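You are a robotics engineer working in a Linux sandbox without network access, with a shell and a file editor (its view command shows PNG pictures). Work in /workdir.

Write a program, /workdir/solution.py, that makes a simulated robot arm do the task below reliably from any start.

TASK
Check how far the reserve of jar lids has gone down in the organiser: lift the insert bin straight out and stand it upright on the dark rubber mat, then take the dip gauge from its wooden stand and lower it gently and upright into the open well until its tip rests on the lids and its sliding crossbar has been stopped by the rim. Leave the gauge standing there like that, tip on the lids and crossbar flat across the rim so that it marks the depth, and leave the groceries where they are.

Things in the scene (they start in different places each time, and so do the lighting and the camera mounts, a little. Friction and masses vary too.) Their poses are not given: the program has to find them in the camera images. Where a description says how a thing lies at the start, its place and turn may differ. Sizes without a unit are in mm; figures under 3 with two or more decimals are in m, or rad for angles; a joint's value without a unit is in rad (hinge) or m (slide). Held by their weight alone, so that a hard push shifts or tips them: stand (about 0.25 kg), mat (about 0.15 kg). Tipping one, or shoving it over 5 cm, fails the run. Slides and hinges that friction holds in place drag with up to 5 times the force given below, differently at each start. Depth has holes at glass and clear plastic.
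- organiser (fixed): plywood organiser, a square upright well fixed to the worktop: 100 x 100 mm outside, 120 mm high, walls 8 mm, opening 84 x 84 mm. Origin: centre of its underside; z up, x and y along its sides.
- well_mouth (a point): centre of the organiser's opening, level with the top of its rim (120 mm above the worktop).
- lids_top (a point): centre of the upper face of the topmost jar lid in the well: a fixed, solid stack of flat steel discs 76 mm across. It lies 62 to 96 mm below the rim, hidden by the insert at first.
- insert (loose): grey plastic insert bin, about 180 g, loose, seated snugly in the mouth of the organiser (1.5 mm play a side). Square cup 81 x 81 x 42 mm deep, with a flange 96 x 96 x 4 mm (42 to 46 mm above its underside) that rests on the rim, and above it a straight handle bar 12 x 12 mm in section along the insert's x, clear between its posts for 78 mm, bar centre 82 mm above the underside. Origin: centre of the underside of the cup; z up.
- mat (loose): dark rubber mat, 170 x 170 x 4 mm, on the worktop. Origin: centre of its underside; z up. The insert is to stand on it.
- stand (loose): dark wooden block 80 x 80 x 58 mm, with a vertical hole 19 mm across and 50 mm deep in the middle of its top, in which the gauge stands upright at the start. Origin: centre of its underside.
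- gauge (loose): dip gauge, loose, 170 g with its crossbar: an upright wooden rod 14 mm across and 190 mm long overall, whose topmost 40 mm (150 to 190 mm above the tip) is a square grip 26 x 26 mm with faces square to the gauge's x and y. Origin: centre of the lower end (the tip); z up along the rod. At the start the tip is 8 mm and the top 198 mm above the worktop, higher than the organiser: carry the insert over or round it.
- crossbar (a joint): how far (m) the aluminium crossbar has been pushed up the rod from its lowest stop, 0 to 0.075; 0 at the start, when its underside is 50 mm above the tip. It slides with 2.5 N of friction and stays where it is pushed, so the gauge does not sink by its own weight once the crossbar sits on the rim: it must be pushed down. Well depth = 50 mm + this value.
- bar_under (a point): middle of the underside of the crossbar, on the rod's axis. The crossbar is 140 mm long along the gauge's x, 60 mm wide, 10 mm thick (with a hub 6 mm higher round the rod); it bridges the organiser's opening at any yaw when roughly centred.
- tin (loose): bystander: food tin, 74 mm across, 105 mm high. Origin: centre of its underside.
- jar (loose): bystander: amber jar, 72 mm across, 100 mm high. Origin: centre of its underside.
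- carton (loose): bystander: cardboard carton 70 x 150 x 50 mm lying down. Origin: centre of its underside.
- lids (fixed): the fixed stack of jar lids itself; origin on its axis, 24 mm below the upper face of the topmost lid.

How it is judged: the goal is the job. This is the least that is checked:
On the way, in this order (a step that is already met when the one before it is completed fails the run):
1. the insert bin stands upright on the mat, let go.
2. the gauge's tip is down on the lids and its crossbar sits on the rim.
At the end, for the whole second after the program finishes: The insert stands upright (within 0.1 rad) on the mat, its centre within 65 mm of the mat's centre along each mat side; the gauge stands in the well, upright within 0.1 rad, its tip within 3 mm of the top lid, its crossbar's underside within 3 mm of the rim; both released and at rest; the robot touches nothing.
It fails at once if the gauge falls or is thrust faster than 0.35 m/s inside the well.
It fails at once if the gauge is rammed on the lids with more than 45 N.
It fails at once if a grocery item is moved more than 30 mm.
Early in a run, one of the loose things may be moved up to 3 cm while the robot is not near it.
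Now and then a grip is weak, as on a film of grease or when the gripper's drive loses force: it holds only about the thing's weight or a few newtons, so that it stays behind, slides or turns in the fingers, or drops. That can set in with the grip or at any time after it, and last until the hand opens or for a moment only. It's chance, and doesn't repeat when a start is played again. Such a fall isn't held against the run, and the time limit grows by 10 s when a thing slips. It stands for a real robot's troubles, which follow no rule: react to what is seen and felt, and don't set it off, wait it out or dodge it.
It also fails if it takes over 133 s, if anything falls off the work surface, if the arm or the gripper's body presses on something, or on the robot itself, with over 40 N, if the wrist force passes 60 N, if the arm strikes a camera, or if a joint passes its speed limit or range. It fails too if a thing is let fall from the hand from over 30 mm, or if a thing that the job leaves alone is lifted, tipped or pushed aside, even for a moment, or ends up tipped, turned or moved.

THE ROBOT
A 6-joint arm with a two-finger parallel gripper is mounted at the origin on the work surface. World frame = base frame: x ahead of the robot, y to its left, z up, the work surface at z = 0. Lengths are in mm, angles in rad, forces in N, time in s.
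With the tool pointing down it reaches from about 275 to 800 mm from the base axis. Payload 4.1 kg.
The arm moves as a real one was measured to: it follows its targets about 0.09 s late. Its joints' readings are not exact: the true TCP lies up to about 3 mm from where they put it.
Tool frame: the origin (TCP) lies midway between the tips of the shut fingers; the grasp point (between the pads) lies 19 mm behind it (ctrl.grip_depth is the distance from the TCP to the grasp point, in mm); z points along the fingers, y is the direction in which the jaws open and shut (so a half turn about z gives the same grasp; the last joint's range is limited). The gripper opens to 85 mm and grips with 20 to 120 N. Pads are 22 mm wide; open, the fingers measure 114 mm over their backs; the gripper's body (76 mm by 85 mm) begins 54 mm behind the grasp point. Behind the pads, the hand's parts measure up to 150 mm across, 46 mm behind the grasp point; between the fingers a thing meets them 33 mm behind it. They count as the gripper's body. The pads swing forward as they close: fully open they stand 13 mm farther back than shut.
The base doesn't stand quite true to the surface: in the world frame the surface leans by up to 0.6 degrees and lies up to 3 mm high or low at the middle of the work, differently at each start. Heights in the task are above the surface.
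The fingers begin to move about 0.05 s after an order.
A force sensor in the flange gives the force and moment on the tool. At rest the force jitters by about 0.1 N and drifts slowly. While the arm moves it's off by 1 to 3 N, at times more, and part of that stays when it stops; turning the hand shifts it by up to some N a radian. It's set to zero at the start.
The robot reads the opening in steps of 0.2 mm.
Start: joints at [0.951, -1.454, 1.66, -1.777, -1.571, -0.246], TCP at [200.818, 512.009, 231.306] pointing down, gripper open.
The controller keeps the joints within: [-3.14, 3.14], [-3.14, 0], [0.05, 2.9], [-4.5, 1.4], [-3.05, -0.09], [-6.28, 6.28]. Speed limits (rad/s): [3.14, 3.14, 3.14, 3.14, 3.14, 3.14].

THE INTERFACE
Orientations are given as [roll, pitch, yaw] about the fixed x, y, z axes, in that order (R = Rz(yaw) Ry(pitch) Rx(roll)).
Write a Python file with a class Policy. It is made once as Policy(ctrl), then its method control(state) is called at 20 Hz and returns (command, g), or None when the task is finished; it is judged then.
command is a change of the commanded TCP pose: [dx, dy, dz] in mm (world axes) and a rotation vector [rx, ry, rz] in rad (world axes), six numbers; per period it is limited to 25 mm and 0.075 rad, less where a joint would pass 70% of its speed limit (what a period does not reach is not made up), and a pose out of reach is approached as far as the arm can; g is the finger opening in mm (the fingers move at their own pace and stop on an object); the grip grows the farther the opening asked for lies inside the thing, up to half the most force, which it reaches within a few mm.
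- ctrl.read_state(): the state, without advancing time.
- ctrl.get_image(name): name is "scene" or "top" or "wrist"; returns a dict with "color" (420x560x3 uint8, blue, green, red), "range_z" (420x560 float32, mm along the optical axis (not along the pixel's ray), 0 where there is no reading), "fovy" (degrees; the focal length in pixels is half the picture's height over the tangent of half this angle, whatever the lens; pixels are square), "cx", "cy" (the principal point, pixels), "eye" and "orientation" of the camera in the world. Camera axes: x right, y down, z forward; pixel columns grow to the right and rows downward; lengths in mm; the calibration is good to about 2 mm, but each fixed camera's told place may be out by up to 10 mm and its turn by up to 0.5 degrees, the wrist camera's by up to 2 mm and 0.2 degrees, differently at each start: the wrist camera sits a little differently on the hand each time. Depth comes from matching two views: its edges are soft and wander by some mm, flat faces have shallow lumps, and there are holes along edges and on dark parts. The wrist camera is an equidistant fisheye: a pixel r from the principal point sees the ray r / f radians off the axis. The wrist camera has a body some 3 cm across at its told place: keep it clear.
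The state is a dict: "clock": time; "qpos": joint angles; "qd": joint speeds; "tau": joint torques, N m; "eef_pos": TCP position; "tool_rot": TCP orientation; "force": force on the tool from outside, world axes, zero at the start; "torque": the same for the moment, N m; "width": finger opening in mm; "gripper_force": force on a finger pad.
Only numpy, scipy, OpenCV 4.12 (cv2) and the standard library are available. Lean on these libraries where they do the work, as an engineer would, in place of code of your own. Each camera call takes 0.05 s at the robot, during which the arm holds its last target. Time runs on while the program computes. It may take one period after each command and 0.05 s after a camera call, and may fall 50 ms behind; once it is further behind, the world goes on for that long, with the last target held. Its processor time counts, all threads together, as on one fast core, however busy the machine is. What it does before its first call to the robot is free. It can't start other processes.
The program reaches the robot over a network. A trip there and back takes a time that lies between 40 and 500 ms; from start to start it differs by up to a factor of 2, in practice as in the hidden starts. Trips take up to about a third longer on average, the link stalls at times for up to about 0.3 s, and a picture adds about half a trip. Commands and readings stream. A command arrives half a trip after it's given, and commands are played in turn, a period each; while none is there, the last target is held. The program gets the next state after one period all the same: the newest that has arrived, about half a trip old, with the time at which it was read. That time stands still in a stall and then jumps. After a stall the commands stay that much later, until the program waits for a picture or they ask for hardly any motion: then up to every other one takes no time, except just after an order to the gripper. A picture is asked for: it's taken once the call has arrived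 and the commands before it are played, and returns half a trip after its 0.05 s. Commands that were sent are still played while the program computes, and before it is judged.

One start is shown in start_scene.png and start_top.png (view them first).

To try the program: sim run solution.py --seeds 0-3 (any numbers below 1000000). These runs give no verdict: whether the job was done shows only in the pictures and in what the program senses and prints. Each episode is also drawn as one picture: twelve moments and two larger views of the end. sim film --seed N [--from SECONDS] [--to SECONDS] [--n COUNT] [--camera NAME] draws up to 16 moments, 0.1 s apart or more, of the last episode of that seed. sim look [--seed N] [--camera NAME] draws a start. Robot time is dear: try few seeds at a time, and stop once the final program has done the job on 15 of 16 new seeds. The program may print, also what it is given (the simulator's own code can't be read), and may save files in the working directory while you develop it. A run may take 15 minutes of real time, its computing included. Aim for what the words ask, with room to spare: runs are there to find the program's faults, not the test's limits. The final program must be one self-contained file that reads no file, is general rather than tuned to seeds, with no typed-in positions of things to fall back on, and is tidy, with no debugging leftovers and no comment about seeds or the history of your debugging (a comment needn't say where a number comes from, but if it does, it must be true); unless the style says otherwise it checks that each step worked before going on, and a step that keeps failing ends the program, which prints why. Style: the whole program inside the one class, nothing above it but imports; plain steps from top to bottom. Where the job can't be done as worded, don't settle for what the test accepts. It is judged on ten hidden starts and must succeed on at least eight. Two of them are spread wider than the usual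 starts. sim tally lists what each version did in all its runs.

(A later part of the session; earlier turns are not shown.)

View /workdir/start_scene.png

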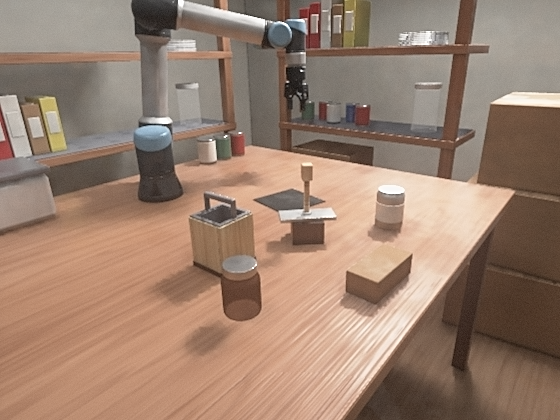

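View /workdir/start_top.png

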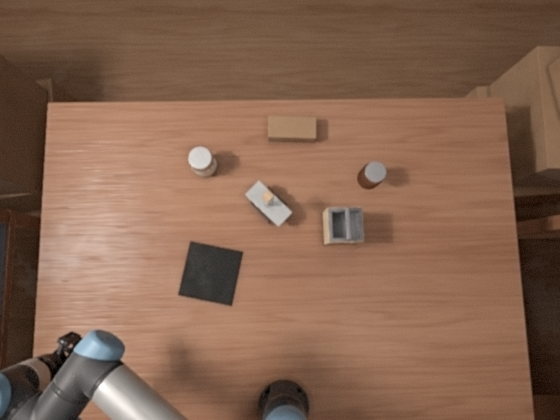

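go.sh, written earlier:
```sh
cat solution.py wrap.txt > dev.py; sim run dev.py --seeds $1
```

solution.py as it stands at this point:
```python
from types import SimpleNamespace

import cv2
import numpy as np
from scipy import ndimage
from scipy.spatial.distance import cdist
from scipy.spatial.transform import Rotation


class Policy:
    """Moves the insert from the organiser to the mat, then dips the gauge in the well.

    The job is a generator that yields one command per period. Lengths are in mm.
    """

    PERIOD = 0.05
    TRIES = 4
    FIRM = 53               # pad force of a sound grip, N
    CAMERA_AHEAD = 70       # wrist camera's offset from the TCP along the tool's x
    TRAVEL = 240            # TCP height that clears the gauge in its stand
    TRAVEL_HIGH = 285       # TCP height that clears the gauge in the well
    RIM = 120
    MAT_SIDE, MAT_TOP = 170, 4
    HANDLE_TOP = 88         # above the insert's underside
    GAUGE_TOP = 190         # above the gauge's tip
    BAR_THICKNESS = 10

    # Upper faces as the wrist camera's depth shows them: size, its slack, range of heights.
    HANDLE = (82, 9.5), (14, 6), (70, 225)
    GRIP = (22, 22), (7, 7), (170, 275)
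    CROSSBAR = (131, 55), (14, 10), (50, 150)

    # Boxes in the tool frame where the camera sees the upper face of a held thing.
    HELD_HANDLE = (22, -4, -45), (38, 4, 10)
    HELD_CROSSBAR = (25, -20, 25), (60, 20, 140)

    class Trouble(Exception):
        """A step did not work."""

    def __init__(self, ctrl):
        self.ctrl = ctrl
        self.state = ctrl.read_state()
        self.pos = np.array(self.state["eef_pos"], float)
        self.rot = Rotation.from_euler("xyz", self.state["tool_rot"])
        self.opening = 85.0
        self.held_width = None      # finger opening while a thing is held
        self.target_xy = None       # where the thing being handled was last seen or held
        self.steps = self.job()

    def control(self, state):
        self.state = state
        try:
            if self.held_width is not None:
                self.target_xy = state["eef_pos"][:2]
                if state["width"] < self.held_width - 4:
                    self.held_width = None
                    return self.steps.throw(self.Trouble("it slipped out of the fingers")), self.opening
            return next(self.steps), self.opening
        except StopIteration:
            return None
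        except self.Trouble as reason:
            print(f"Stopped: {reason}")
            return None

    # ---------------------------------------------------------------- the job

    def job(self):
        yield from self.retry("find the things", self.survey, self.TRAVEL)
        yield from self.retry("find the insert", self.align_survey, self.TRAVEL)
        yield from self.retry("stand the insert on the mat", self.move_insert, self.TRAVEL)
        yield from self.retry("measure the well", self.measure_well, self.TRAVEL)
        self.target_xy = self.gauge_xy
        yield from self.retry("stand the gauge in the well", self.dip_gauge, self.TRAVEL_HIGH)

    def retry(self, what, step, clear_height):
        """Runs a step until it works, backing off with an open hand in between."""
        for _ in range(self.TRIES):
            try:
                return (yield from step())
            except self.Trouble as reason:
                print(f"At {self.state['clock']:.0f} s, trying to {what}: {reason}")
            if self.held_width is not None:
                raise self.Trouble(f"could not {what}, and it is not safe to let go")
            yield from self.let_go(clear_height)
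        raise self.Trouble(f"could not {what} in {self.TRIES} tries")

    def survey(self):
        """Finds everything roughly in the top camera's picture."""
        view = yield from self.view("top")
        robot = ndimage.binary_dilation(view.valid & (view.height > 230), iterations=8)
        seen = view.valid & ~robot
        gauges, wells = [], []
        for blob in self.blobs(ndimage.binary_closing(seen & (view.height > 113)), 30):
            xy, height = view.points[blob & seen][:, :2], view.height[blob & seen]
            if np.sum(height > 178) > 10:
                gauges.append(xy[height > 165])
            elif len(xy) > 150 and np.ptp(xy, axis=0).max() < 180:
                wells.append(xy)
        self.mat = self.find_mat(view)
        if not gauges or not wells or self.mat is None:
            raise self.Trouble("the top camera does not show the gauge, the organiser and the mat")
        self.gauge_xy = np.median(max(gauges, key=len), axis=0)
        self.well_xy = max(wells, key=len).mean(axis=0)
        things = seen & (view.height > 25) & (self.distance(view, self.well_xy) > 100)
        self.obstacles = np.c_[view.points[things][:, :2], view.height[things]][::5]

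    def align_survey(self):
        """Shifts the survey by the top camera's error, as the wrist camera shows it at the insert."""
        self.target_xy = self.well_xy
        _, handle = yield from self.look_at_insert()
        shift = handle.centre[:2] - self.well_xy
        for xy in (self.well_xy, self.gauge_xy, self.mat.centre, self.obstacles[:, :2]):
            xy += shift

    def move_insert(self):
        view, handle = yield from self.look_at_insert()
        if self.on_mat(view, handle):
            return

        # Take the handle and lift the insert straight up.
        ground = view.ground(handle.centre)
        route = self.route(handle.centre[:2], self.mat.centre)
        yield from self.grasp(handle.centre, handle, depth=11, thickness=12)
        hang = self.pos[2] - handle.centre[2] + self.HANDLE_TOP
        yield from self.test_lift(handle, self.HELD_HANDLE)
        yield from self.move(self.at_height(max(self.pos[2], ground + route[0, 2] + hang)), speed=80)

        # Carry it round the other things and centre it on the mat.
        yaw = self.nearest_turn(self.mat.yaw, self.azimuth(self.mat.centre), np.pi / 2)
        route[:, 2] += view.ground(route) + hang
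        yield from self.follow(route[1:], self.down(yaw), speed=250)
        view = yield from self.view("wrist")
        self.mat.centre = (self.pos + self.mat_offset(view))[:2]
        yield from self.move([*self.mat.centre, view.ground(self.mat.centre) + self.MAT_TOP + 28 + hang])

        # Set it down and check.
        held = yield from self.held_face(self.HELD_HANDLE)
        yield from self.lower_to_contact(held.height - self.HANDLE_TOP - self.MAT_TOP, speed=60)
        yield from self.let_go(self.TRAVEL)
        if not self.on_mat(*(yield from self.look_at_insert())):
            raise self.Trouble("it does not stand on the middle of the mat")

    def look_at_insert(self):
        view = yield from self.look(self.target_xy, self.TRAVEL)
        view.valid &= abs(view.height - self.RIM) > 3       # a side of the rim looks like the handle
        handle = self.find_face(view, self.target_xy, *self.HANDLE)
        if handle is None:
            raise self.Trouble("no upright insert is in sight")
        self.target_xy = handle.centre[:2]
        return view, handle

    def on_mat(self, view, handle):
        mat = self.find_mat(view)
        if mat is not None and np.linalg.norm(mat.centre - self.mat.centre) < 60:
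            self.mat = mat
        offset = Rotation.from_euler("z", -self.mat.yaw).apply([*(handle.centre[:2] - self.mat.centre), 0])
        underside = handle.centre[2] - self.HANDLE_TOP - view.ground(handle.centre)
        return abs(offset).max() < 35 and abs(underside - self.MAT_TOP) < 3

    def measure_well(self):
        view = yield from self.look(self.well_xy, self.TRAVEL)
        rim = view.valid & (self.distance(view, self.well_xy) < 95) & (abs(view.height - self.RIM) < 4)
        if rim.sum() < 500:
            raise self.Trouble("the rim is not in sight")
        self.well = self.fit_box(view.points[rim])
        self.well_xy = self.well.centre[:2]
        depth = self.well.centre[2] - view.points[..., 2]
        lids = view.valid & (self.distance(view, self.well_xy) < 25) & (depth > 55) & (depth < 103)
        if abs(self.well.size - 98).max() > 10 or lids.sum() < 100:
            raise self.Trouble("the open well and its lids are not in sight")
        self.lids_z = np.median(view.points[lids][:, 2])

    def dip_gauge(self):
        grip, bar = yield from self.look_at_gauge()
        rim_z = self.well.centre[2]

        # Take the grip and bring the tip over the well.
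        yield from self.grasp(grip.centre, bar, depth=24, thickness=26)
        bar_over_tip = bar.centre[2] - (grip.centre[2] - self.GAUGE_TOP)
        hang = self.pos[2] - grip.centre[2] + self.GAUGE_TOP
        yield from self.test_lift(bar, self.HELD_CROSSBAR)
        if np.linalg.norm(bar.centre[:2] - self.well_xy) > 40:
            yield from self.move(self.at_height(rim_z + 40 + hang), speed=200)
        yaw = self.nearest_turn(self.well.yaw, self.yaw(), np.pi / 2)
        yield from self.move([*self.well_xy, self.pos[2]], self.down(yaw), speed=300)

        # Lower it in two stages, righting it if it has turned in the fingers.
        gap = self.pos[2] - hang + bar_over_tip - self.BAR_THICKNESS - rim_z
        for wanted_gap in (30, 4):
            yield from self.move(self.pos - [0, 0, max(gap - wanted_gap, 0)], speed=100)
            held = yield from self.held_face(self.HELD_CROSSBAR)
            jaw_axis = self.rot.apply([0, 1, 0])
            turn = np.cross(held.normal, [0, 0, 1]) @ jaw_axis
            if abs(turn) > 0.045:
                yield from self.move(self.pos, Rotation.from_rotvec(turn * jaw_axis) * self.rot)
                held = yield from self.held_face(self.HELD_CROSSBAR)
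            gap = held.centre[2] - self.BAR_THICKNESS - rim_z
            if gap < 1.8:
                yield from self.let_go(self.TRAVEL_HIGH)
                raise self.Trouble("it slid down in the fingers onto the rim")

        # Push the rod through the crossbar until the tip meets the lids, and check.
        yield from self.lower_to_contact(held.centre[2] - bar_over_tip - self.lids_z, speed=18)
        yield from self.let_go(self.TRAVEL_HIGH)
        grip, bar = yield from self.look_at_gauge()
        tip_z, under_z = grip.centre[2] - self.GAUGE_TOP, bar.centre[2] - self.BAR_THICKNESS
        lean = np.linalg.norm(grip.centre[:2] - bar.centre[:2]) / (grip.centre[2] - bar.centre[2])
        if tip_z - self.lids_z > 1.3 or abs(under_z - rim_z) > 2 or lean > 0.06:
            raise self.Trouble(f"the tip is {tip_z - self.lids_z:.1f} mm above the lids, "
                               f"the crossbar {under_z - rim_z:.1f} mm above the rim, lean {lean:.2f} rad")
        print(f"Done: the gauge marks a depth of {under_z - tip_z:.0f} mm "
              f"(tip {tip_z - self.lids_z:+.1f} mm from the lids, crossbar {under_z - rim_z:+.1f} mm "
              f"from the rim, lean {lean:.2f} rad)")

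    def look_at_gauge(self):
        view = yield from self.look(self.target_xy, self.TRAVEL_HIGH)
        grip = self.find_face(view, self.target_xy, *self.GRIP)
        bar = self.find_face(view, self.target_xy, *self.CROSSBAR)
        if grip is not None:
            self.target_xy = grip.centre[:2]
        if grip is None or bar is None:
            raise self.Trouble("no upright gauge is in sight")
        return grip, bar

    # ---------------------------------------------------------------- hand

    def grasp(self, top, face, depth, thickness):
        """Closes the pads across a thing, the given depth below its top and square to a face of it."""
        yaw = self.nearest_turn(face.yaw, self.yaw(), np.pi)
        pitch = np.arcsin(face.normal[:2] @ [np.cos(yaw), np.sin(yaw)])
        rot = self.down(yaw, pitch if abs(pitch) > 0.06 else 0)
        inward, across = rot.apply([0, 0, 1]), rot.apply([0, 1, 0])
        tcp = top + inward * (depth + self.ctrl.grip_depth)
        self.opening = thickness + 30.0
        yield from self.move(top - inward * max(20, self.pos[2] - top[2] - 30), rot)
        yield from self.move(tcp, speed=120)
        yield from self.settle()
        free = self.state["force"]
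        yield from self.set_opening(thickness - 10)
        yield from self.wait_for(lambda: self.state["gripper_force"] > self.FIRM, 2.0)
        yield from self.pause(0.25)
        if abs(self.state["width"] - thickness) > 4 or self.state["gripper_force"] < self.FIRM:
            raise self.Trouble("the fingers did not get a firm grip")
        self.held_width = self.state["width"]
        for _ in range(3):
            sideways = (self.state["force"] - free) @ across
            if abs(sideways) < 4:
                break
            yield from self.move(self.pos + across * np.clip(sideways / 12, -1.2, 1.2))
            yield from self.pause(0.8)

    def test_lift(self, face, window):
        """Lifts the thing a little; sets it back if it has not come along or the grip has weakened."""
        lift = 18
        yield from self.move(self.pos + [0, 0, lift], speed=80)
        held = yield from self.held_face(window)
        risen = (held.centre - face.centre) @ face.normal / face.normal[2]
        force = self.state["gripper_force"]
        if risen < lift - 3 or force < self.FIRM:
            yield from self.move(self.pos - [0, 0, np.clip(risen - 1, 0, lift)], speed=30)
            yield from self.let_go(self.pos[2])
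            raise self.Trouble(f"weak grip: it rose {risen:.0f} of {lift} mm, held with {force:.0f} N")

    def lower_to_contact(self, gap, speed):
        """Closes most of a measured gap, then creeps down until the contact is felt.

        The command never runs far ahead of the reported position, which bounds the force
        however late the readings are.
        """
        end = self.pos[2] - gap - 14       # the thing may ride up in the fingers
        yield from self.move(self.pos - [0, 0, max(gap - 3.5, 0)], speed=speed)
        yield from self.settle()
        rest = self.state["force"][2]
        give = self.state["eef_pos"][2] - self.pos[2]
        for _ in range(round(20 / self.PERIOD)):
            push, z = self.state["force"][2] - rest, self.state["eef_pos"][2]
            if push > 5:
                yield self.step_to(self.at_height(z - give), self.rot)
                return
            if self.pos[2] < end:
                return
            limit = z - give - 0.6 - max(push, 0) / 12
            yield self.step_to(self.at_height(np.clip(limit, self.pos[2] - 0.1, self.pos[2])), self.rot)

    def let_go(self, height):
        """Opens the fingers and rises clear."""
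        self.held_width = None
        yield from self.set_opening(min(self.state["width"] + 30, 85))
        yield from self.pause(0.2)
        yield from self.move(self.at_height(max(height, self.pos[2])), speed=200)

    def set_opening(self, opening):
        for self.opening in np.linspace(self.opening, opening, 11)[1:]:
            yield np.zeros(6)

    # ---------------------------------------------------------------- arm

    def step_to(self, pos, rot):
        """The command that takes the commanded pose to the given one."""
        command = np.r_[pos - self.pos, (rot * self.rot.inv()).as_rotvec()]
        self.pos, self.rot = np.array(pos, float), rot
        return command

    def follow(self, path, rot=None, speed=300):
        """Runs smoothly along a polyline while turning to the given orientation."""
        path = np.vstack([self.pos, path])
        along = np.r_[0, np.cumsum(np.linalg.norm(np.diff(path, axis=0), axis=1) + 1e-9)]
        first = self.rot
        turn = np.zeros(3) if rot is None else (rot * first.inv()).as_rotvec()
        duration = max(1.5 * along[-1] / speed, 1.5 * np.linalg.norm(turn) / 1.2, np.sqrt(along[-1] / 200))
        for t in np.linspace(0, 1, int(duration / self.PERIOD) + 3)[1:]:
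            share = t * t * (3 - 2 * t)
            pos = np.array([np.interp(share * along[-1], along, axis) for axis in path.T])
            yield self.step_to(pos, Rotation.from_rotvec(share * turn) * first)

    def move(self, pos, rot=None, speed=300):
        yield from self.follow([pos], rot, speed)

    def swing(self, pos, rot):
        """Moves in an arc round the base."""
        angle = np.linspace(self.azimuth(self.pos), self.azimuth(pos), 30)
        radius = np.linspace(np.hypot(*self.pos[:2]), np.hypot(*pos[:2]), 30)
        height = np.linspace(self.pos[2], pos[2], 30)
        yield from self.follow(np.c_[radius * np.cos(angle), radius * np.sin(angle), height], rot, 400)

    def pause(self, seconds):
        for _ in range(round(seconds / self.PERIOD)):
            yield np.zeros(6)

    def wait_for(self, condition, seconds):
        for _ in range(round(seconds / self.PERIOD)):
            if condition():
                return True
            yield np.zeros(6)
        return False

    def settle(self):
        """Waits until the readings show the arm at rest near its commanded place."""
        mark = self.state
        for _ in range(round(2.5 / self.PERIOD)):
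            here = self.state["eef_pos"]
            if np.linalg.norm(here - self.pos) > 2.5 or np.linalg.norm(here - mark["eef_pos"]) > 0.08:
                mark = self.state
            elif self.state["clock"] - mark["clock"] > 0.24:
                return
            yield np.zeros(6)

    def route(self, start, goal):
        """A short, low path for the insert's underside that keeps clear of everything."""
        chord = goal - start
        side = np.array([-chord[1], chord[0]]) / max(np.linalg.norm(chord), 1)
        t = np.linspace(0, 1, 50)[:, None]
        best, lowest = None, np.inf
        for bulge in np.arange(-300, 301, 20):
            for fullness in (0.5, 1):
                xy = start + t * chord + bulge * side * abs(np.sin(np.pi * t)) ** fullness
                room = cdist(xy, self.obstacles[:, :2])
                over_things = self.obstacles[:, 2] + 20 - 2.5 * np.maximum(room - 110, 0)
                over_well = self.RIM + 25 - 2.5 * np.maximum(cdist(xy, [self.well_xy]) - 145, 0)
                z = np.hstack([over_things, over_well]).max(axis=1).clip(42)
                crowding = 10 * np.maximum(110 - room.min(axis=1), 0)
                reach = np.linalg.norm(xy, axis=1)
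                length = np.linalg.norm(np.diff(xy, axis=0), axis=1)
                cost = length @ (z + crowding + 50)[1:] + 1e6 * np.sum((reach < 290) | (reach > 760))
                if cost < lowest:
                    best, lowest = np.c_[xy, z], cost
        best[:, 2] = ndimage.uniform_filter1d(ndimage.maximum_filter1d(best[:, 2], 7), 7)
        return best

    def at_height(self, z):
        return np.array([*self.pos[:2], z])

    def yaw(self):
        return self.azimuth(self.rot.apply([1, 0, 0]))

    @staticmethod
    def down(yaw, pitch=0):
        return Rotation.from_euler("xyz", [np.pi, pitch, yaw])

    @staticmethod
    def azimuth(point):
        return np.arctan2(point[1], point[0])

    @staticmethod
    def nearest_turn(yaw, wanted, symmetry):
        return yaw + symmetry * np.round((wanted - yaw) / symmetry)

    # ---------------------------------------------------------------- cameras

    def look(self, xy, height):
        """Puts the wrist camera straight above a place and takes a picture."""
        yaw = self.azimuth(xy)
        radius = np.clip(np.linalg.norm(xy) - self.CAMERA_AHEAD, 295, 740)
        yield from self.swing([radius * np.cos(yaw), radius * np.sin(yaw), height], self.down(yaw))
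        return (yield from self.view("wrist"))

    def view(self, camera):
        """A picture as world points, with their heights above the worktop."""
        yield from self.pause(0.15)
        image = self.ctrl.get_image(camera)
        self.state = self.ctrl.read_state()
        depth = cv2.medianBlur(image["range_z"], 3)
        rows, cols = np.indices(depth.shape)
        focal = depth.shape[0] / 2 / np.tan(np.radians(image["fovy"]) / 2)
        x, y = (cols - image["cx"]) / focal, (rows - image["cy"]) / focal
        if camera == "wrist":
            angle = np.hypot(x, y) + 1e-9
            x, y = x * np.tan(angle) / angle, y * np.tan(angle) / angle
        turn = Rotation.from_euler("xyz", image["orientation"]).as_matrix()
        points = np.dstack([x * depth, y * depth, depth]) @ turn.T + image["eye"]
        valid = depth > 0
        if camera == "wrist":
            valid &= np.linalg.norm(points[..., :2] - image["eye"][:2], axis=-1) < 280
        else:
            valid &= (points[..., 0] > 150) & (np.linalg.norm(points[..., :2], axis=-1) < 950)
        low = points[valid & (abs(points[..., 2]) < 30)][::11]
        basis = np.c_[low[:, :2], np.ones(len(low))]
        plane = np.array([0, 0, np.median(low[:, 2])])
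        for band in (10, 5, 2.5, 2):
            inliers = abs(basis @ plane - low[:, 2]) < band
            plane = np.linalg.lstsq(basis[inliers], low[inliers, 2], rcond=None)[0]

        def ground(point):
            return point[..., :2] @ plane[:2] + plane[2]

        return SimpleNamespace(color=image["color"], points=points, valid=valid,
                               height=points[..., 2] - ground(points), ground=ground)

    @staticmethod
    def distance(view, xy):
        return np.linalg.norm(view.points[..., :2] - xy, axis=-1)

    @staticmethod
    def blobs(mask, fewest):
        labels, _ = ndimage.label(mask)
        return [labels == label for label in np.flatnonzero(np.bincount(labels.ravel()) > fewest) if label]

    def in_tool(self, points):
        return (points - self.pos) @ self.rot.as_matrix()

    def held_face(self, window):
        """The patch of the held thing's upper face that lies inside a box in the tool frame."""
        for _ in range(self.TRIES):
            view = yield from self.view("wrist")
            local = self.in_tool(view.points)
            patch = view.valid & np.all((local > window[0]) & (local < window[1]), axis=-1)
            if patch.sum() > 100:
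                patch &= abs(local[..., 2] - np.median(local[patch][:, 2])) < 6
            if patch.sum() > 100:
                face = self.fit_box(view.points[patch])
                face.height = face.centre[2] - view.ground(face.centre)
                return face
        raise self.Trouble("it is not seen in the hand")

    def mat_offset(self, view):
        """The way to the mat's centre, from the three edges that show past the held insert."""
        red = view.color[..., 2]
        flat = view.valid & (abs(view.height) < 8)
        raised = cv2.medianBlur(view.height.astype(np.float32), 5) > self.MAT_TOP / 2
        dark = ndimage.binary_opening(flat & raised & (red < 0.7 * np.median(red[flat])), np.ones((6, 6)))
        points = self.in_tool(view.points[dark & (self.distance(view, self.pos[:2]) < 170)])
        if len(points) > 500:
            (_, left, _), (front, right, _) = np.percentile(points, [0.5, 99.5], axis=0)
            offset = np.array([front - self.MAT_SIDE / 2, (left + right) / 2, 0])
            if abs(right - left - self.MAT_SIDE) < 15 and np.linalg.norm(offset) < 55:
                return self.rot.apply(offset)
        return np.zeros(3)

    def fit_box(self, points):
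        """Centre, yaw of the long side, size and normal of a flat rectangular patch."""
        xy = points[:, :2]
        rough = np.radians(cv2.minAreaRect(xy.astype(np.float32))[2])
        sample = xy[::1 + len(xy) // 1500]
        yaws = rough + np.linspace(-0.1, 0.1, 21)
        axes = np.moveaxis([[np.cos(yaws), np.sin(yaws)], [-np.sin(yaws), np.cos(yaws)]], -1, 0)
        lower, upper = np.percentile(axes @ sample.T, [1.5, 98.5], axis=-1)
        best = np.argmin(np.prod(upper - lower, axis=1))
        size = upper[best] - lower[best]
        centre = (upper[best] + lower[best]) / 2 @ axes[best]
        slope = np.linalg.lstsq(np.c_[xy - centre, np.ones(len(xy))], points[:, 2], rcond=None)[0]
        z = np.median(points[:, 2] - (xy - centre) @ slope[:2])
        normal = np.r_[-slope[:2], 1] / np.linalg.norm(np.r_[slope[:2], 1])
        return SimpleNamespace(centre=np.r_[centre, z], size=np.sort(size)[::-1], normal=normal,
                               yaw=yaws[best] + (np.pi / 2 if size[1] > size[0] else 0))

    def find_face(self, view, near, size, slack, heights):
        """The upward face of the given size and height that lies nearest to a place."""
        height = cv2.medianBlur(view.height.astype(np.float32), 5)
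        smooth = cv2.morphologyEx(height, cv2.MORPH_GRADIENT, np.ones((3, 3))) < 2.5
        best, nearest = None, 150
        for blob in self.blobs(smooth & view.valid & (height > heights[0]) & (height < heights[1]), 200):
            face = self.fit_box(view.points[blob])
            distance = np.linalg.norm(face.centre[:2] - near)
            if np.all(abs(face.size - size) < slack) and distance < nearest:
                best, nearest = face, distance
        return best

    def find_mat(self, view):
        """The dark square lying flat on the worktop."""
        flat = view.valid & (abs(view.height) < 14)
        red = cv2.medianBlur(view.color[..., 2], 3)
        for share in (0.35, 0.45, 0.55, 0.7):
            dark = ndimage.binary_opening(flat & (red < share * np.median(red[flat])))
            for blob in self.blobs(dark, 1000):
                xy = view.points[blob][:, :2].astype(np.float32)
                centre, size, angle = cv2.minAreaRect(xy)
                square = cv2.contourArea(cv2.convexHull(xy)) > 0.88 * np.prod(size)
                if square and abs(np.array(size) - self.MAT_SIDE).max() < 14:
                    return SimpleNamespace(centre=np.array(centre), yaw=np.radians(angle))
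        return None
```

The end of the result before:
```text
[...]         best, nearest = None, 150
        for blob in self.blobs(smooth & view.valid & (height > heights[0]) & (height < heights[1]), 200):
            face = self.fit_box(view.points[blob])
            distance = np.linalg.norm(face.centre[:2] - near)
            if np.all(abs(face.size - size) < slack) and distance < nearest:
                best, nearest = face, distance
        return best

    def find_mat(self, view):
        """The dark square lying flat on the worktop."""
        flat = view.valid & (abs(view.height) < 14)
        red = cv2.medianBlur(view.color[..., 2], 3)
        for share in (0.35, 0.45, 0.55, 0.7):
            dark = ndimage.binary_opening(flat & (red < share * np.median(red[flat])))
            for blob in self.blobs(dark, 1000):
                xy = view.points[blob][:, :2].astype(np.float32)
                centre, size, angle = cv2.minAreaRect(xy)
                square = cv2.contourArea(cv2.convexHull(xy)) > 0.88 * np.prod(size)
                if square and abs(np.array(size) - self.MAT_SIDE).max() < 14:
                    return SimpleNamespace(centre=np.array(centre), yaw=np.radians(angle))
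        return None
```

```bash
cd /workdir; python3 - <<'E'
s=open('solution.py').read()
def R(a,b):
    global s
    assert s.count(a)==1,(a,s.count(a)); s=s.replace(a,b)
R("self.RIM + 25 - 2.5","self.RIM + 32 - 2.5")
R("""        for self.opening in np.linspace(self.opening, opening, 11)[1:]:
""","""        for between in np.linspace(self.opening, opening, 11)[1:]:
            self.opening = between
""")
R("""self.down(yaw))
        return (yield from self.view("wrist"))
""","""self.down(yaw))
        view = yield from self.view("wrist")
        yield from self.settle()
        self.read_pose()
        return view
""")
R("""        self.pos = np.array(self.state["eef_pos"], float)
        self.rot = Rotation.from_euler("xyz", self.state["tool_rot"])
""","""        self.read_pose()
""")
R("""    def step_to(self""",'''    def read_pose(self):
        """Takes the resting arm's reported pose as the commanded one."""
        self.pos = np.array(self.state["eef_pos"], float)
        self.rot = Rotation.from_euler("xyz", self.state["tool_rot"])

    def step_to(self''')
open('solution.py','w').write(s)
E
sim run solution.py --seeds 100-107
```

```text
seed 100: ran (55.88 s)
  peaks (forces smoothed over 0.04 s; joint_speed as a share of its limit): {'wrist_N': 14.84, 'joint_speed': 0.34}
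  printed:
    Done: the gauge marks a depth of 78 mm (tip +0.3 mm from the lids, crossbar +0.6 mm from the rim, lean 0.00 rad)
seed 101: ran (60.88 s)
  peaks (forces smoothed over 0.04 s; joint_speed as a share of its limit): {'wrist_N': 21.8, 'joint_speed': 0.37}
  printed:
    Done: the gauge marks a depth of 77 mm (tip -0.1 mm from the lids, crossbar +0.8 mm from the rim, lean 0.02 rad)
seed 102: ran (51.94 s, 0.05 s of it while the program computed)
  peaks (forces smoothed over 0.04 s; joint_speed as a share of its limit): {'wrist_N': 19.1, 'joint_speed': 0.37}
  printed:
    Done: the gauge marks a depth of 63 mm (tip -0.0 mm from the lids, crossbar +0.7 mm from the rim, lean 0.01 rad)
seed 103: ran (62.09 s, 0.05 s of it while the program computed)
  peaks (forces smoothed over 0.04 s; joint_speed as a share of its limit): {'wrist_N': 21.77, 'joint_speed': 0.35}
  printed:
    Done: the gauge marks a depth of 93 mm (tip -0.5 mm from the lids, crossbar +0.8 mm from the rim, lean 0.01 rad)
seed 104: ran (58.92 s, 0.05 s of it while the program computed)
  peaks (forces smoothed over 0.04 s; joint_speed as a share of its limit): {'wrist_N': 13.3, 'joint_speed': 0.38}
  printed:
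    Done: the gauge marks a depth of 84 mm (tip -0.3 mm from the lids, crossbar +0.8 mm from the rim, lean 0.01 rad)
seed 105: ran (59.05 s)
  peaks (forces smoothed over 0.04 s; joint_speed as a share of its limit): {'wrist_N': 16.81, 'joint_speed': 0.36}
  printed:
    Done: the gauge marks a depth of 79 mm (tip -0.9 mm from the lids, crossbar +0.6 mm from the rim, lean 0.01 rad)
seed 106: ran (64.47 s)
  peaks (forces smoothed over 0.04 s; joint_speed as a share of its limit): {'wrist_N': 16.29, 'joint_speed': 0.37}
  printed:
    Done: the gauge marks a depth of 95 mm (tip -0.1 mm from the lids, crossbar +0.7 mm from the rim, lean 0.01 rad)
seed 107: ran (58.03 s)
  peaks (forces smoothed over 0.04 s; joint_speed as a share of its limit): {'wrist_N': 23.1, 'joint_speed': 0.39}
  printed:
    Done: the gauge marks a depth of 63 mm (tip +0.3 mm from the lids, crossbar +0.6 mm from the rim, lean 0.01 rad)
seed 100 drawn, picture: /workdir/pics/film_28_100.png
seed 101 drawn, picture: /workdir/pics/film_28_101.png
seed 102 drawn, picture: /workdir/pics/film_28_102.png
seed 103 drawn, picture: /workdir/pics/film_28_103.png
seed 104 drawn, picture: /workdir/pics/film_28_104.png
seed 105 drawn, picture: /workdir/pics/film_28_105.png
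seed 106 drawn, picture: /workdir/pics/film_28_106.png
seed 107 drawn, picture: /workdir/pics/film_28_107.png
8 run
```

```bash
cd /workdir; cat > ends.py <<'E'
import sys,cv2,numpy as np
I=[cv2.resize(cv2.imread(f)[675:],None,fx=.8,fy=.8,interpolation=cv2.INTER_AREA) for f in sys.argv[1:]]
cv2.imwrite('m.png',np.vstack([np.hstack(I[i:i+2]) for i in range(0,len(I),2)]))
E
python3 ends.py pics/film_28_10?.png
```

View /workdir/m.png

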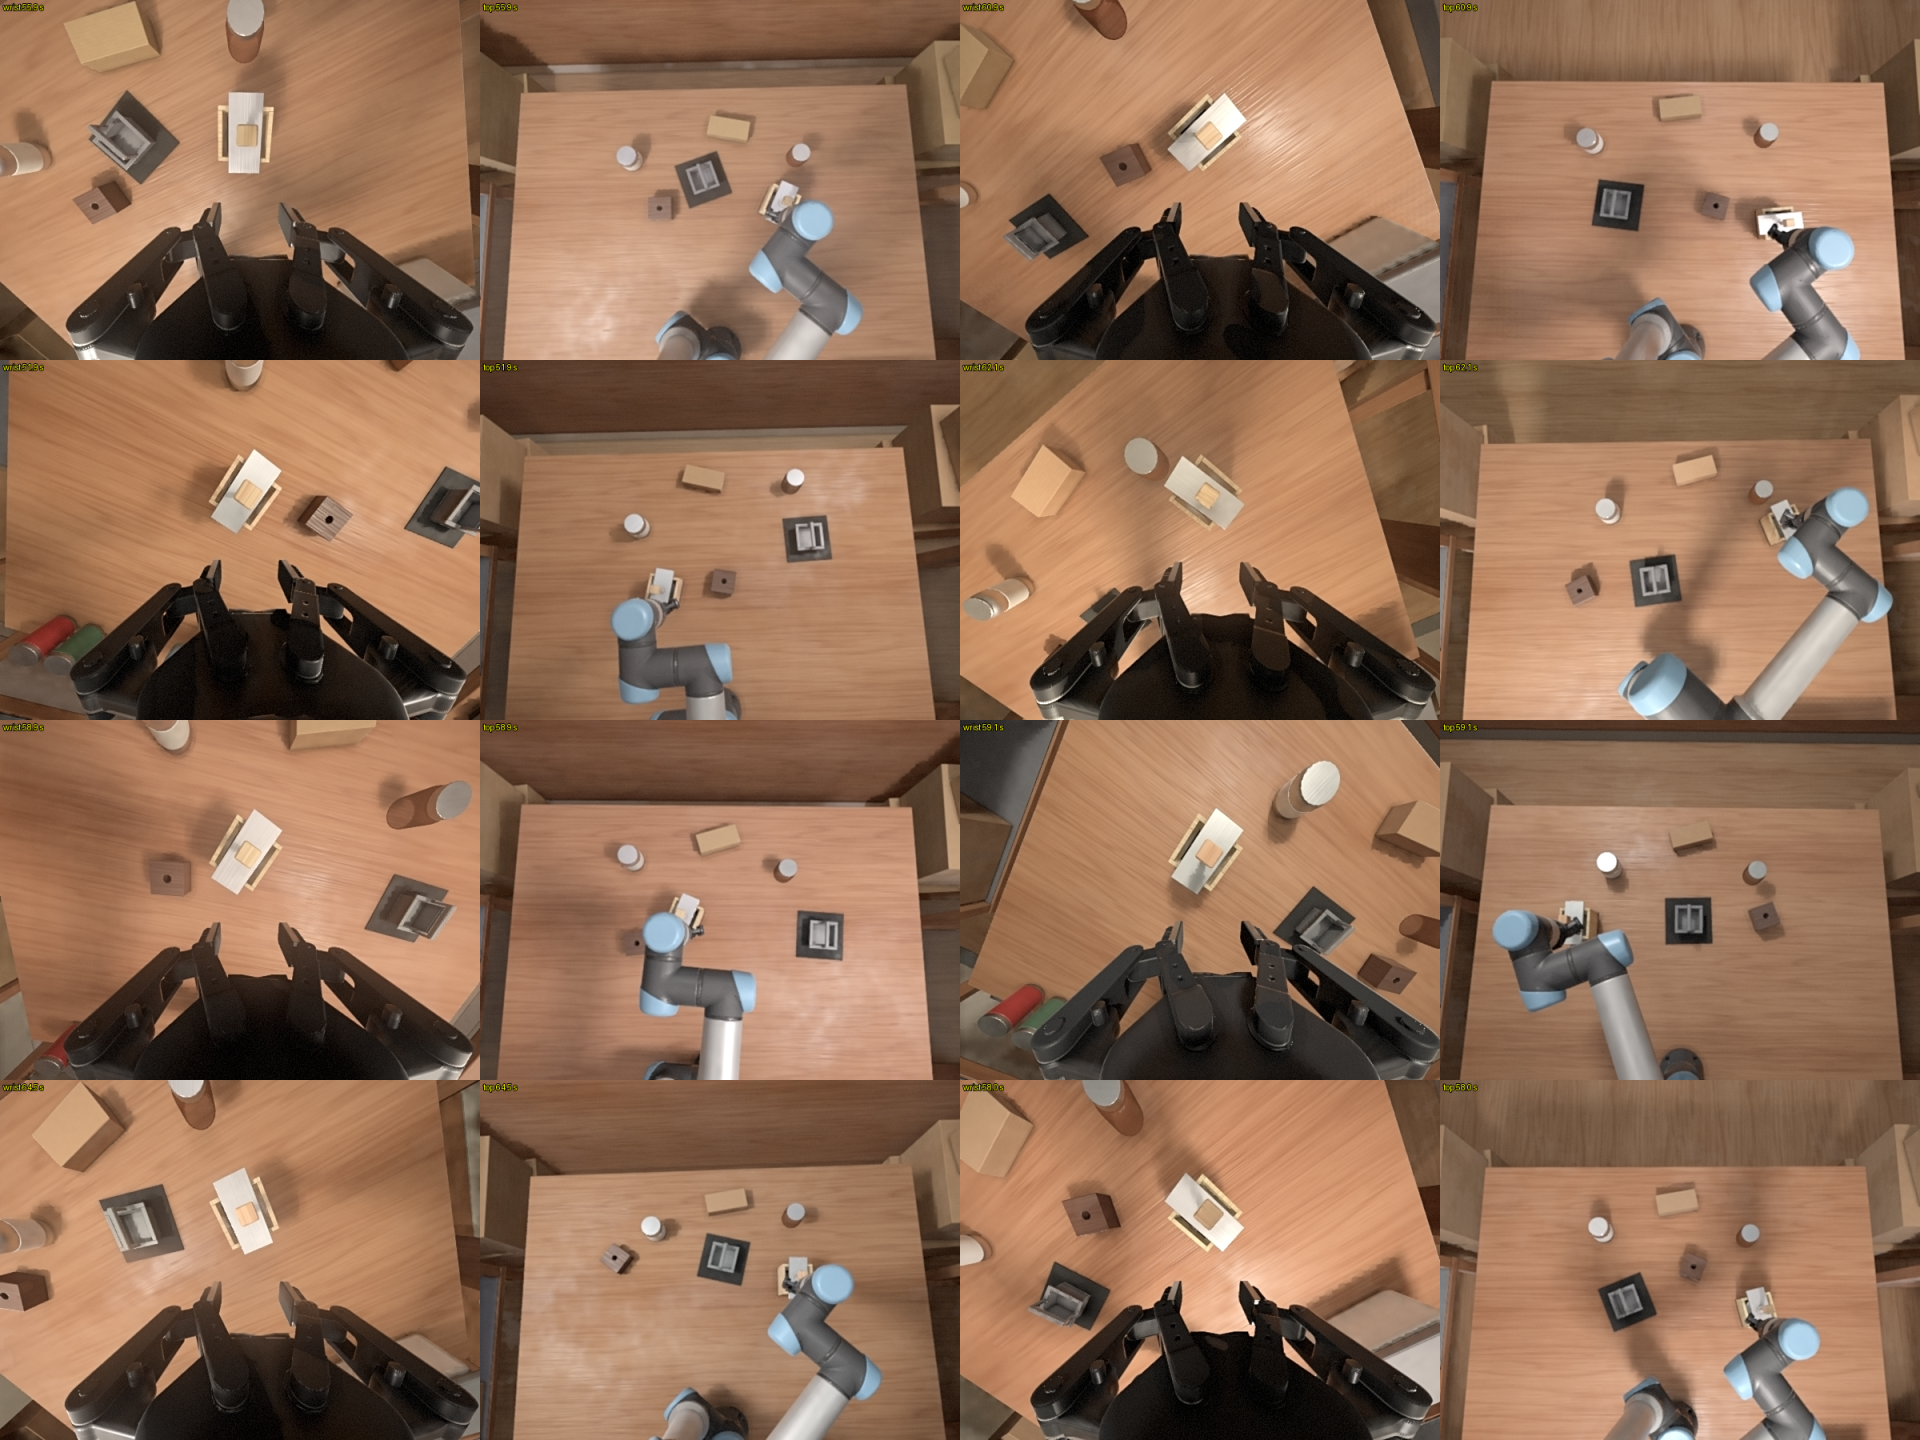

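```bash
cd /workdir; sim run solution.py --seeds 108-115; python3 ends.py $(ls -t pics/film_*_1[01]?.png | head -8 | sort)
```

View /workdir/m.png

```text
seed 108: ran (68.27 s)
  peaks (forces smoothed over 0.04 s; joint_speed as a share of its limit): {'wrist_N': 20.56, 'joint_speed': 0.36}
  printed:
    Done: the gauge marks a depth of 90 mm (tip -1.0 mm from the lids, crossbar +0.9 mm from the rim, lean 0.01 rad)
seed 109: ran (53.2 s)
  peaks (forces smoothed over 0.04 s; joint_speed as a share of its limit): {'wrist_N': 19.97, 'joint_speed': 0.27}
  printed:
    Done: the gauge marks a depth of 64 mm (tip -0.2 mm from the lids, crossbar +0.6 mm from the rim, lean 0.02 rad)
seed 110: ran (50.21 s, 0.05 s of it while the program computed)
  peaks (forces smoothed over 0.04 s; joint_speed as a share of its limit): {'wrist_N': 17.4, 'joint_speed': 0.36}
  printed:
    Done: the gauge marks a depth of 74 mm (tip +0.1 mm from the lids, crossbar +0.6 mm from the rim, lean 0.01 rad)
seed 111: ran (52.7 s)
  peaks (forces smoothed over 0.04 s; joint_speed as a share of its limit): {'wrist_N': 15.8, 'joint_speed': 0.35}
  printed:
    Done: the gauge marks a depth of 86 mm (tip -0.6 mm from the lids, crossbar +0.7 mm from the rim, lean 0.01 rad)
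seed 112: ran (50.02 s)
  peaks (forces smoothed over 0.04 s; joint_speed as a share of its limit): {'wrist_N': 13.88, 'joint_speed': 0.37}
  printed:
    Done: the gauge marks a depth of 63 mm (tip +0.0 mm from the lids, crossbar +0.7 mm from the rim, lean 0.01 rad)
seed 113: ran (53.28 s, 0.05 s of it while the program computed)
  peaks (forces smoothed over 0.04 s; joint_speed as a share of its limit): {'wrist_N': 20.09, 'joint_speed': 0.37}
  printed:
    Done: the gauge marks a depth of 71 mm (tip +0.9 mm from the lids, crossbar +0.4 mm from the rim, lean 0.01 rad)
seed 114: ran (58.99 s)
  peaks (forces smoothed over 0.04 s; joint_speed as a share of its limit): {'wrist_N': 20.38, 'joint_speed': 0.38}
  printed:
    Done: the gauge marks a depth of 68 mm (tip -0.2 mm from the lids, crossbar +0.9 mm from the rim, lean 0.00 rad)
seed 115: ran (50.53 s, 0.05 s of it while the program computed)
  peaks (forces smoothed over 0.04 s; joint_speed as a share of its limit): {'wrist_N': 16.01, 'joint_speed': 0.27}
  printed:
    Done: the gauge marks a depth of 73 mm (tip +0.3 mm from the lids, crossbar +0.5 mm from the rim, lean 0.01 rad)
seed 108 drawn, picture: /workdir/pics/film_36_108.png
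seed 109 drawn, picture: /workdir/pics/film_36_109.png
seed 110 drawn, picture: /workdir/pics/film_36_110.png
seed 111 drawn, picture: /workdir/pics/film_36_111.png
seed 112 drawn, picture: /workdir/pics/film_36_112.png
seed 113 drawn, picture: /workdir/pics/film_36_113.png
seed 114 drawn, picture: /workdir/pics/film_36_114.png
seed 115 drawn, picture: /workdir/pics/film_36_115.png
8 run
```

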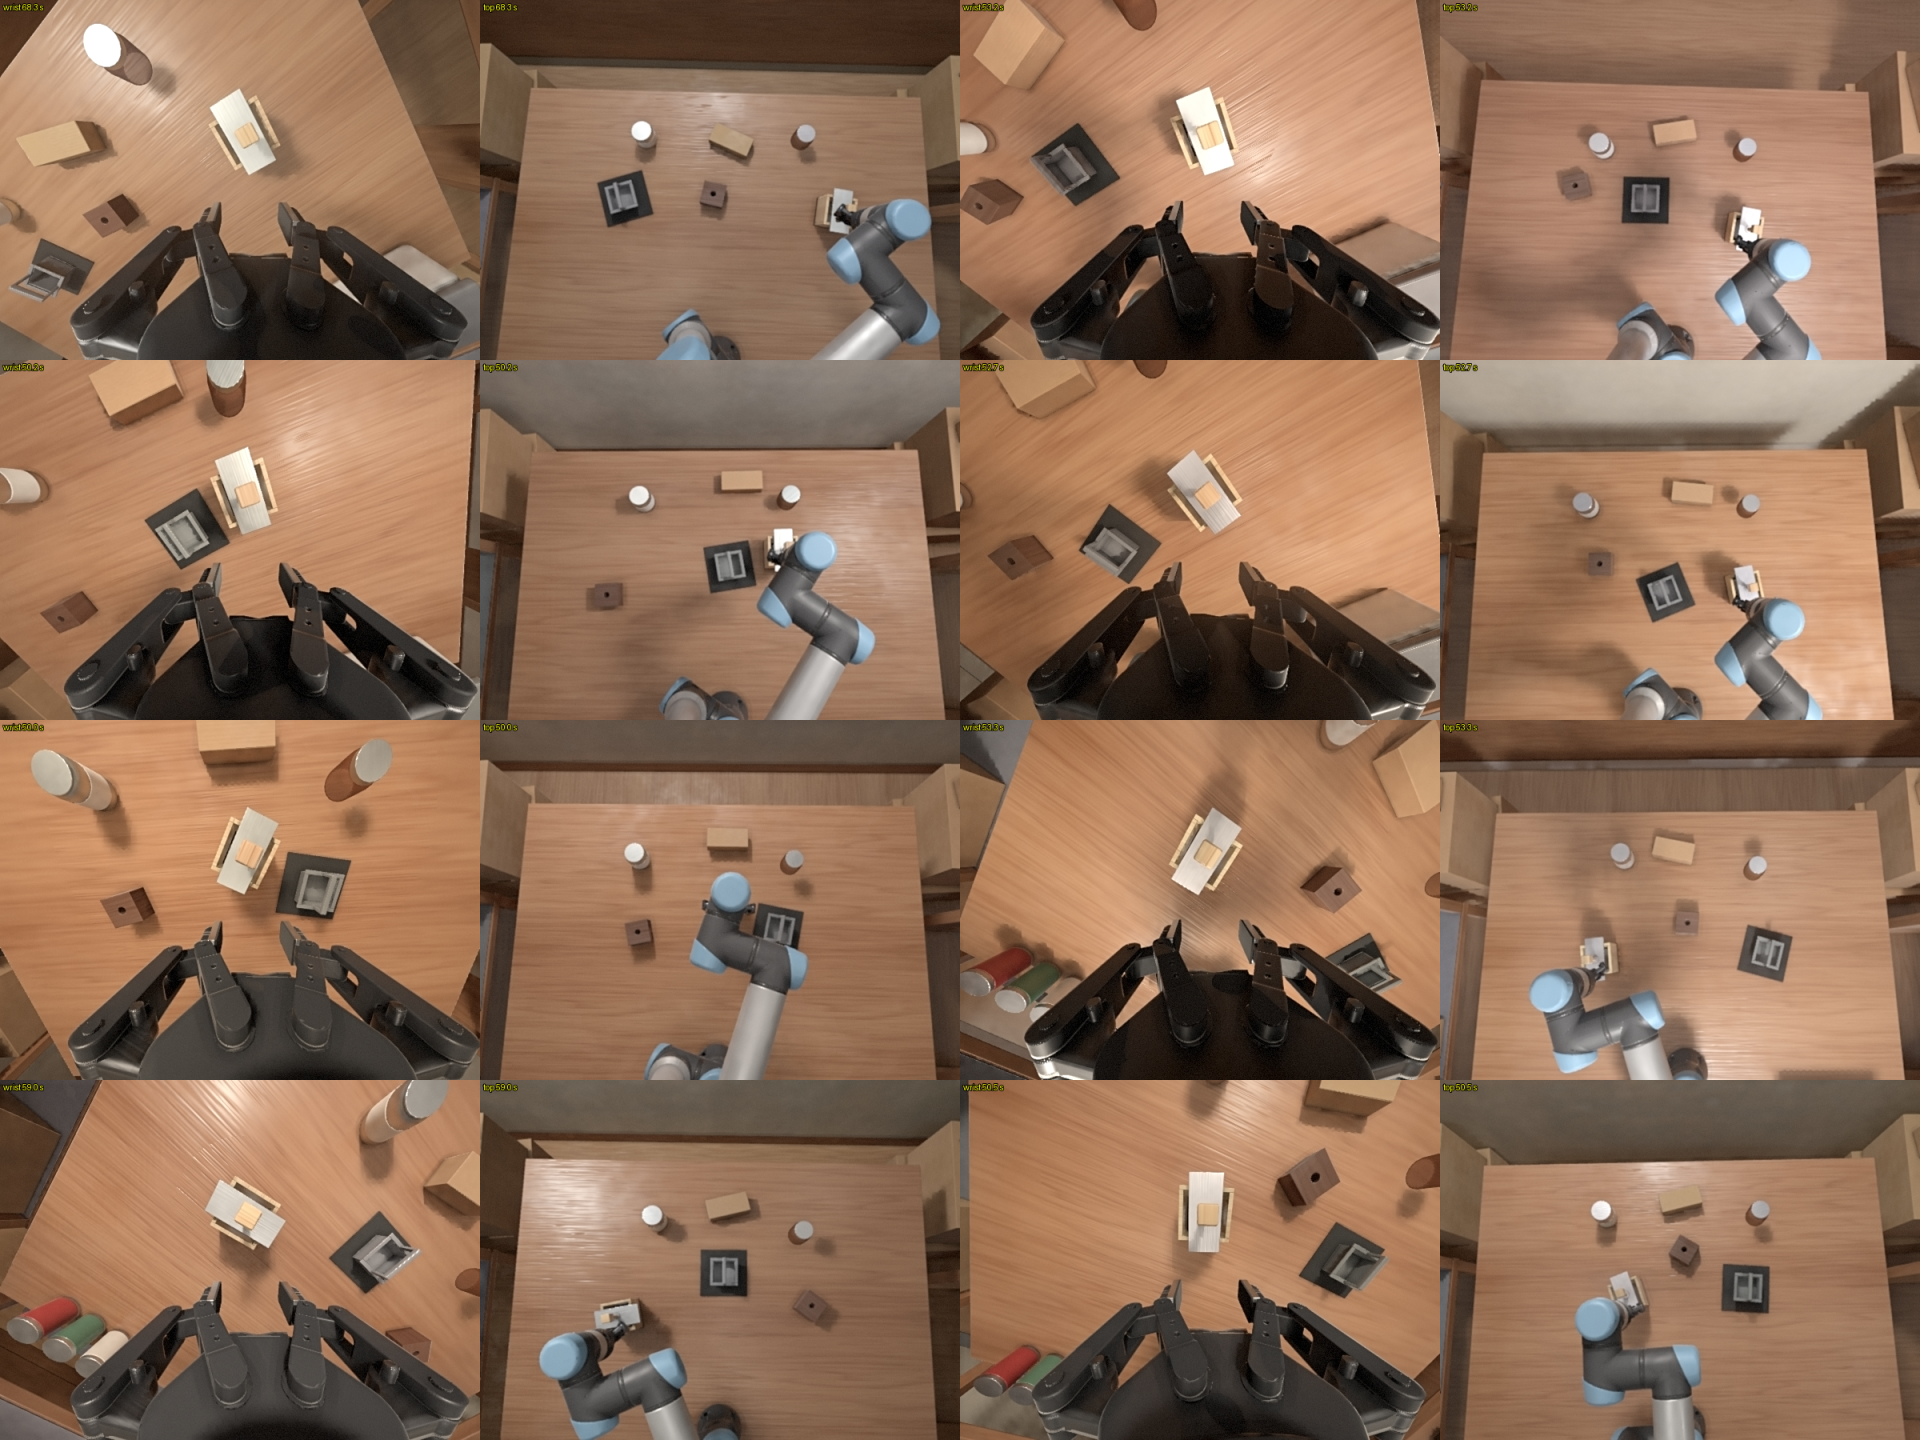

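```bash
cd /workdir; python3 - <<'E'
import cv2,glob,numpy as np
T=[]
for f in sorted(glob.glob('pics/film_*_1[01]?.png')):
    I=cv2.imread(f);a,b=[cv2.equalizeHist(cv2.cvtColor(x,cv2.COLOR_BGR2GRAY)) for x in (I[:225,:300],I[450:675,900:])]
    T.append(cv2.resize(np.dstack([b,b,a])[60:200,50:280],None,fx=2,fy=2,interpolation=cv2.INTER_CUBIC))
cv2.imwrite('m.png',np.vstack([np.hstack(T[i:i+4]) for i in range(0,16,4)]))
E
sim tally; grep -n "print\|seed" solution.py; rm -rf d dev.py inj.py probe*.py t[1-6].py v.py ev.py pl.py ends.py wrap.txt go.sh __pycache__; ls
```

View /workdir/m.png

```text
version 1, probe.py: 4 runs, on seeds 1-4; peak wrist force 0 N, highest fall 0 mm, largest shift of a thing to be left alone 0 mm
version 2, probe2.py: 2 runs, on seeds 2-3; peak wrist force 2 N, highest fall 0 mm, largest shift of a thing to be left alone 0 mm
version 3, dev.py: 1 runs, on seeds 2; peak wrist force 16 N, highest fall 0 mm, largest shift of a thing to be left alone 0 mm
version 4, dev.py: 3 runs, on seeds 1-3; peak wrist force 22 N, highest fall 0 mm, largest shift of a thing to be left alone 0 mm
version 5, dev.py: 6 runs, on seeds 10-15; peak wrist force 25 N, highest fall 0 mm, largest shift of a thing to be left alone 0 mm
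version 6, inj.py: 2 runs, on seeds 16-17; peak wrist force 22 N, highest fall 8 mm, largest shift of a thing to be left alone 0 mm
version 7, inj.py: 2 runs, on seeds 1,3; peak wrist force 14 N, highest fall 27 mm, largest shift of a thing to be left alone 0 mm
version 8, solution.py as it stands: 16 runs, on seeds 100-115; peak wrist force 23 N, highest fall 0 mm, largest shift of a thing to be left alone 0 mm
61:            print(f"Stopped: {reason}")
80:                print(f"At {self.state['clock']:.0f} s, trying to {what}: {reason}")
210:        print(f"Done: the gauge marks a depth of {under_z - tip_z:.0f} mm "
m.png
pics
solution.py
start_scene.png
start_top.png
```

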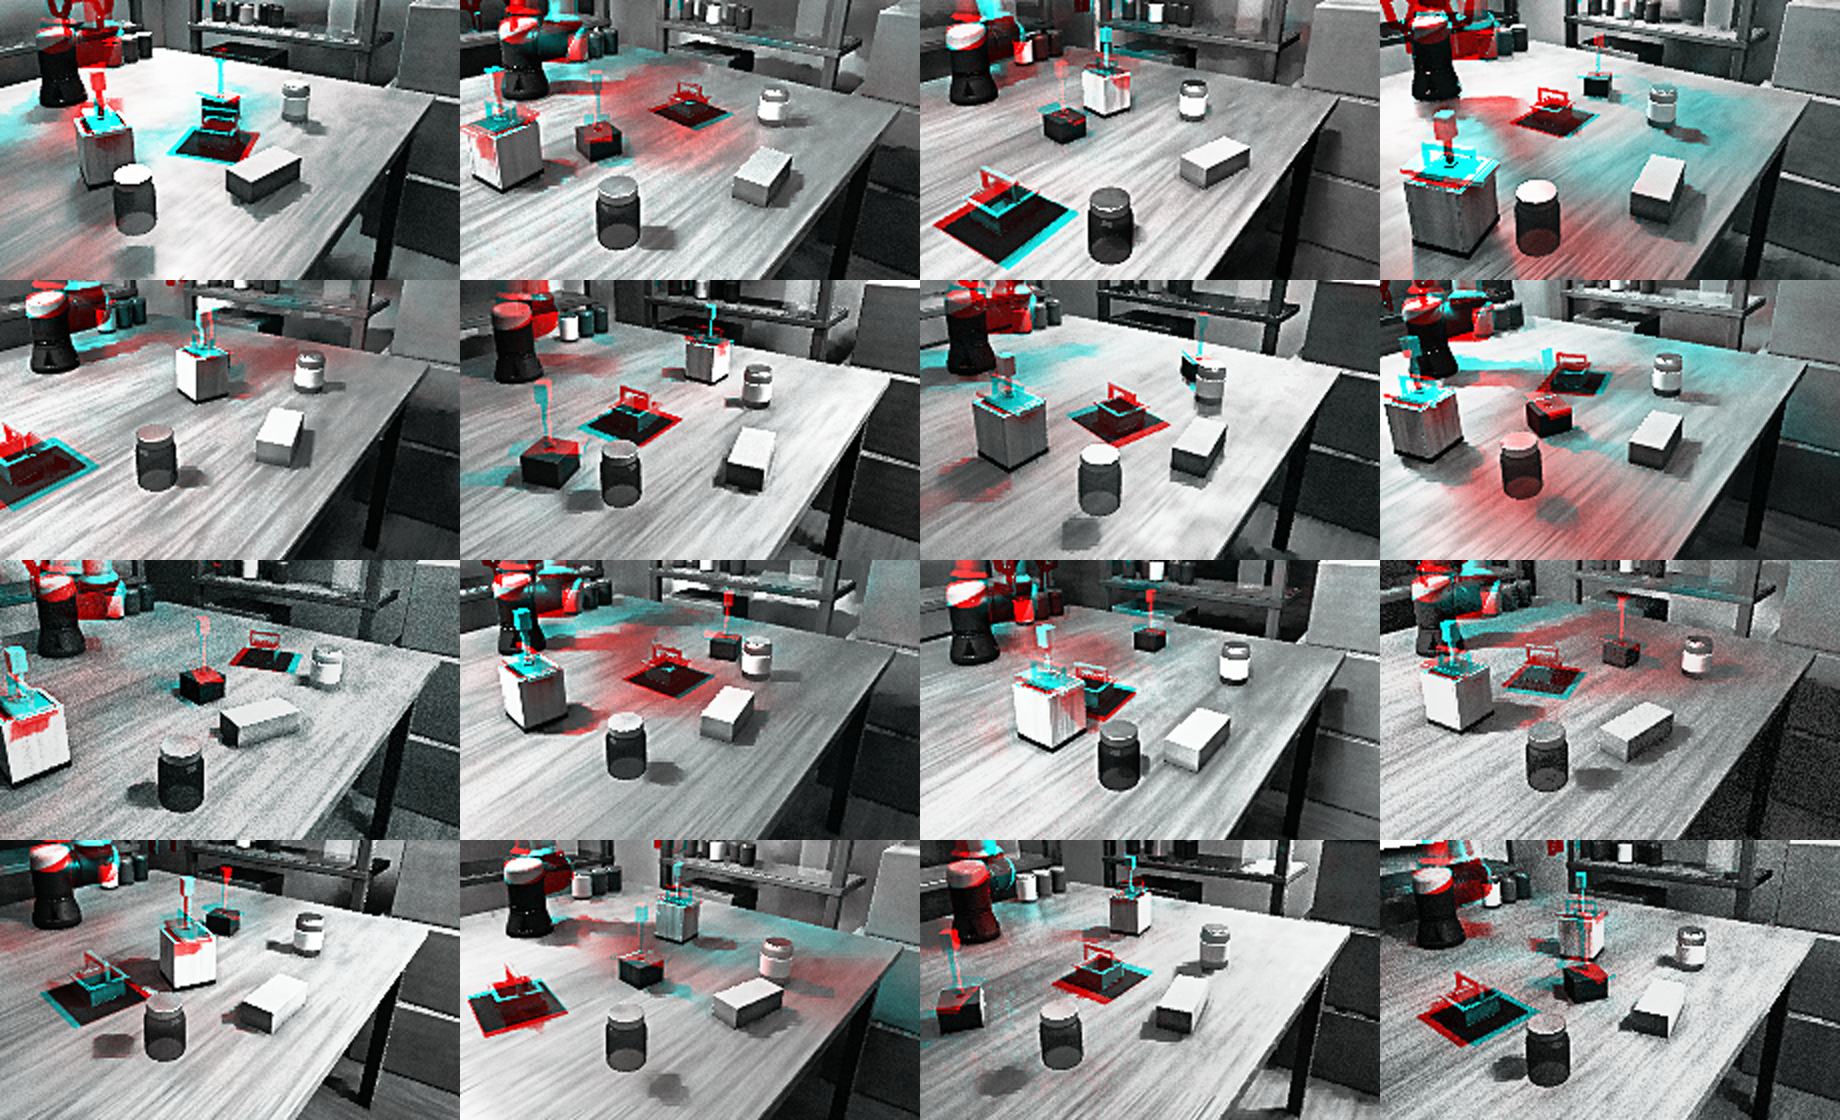

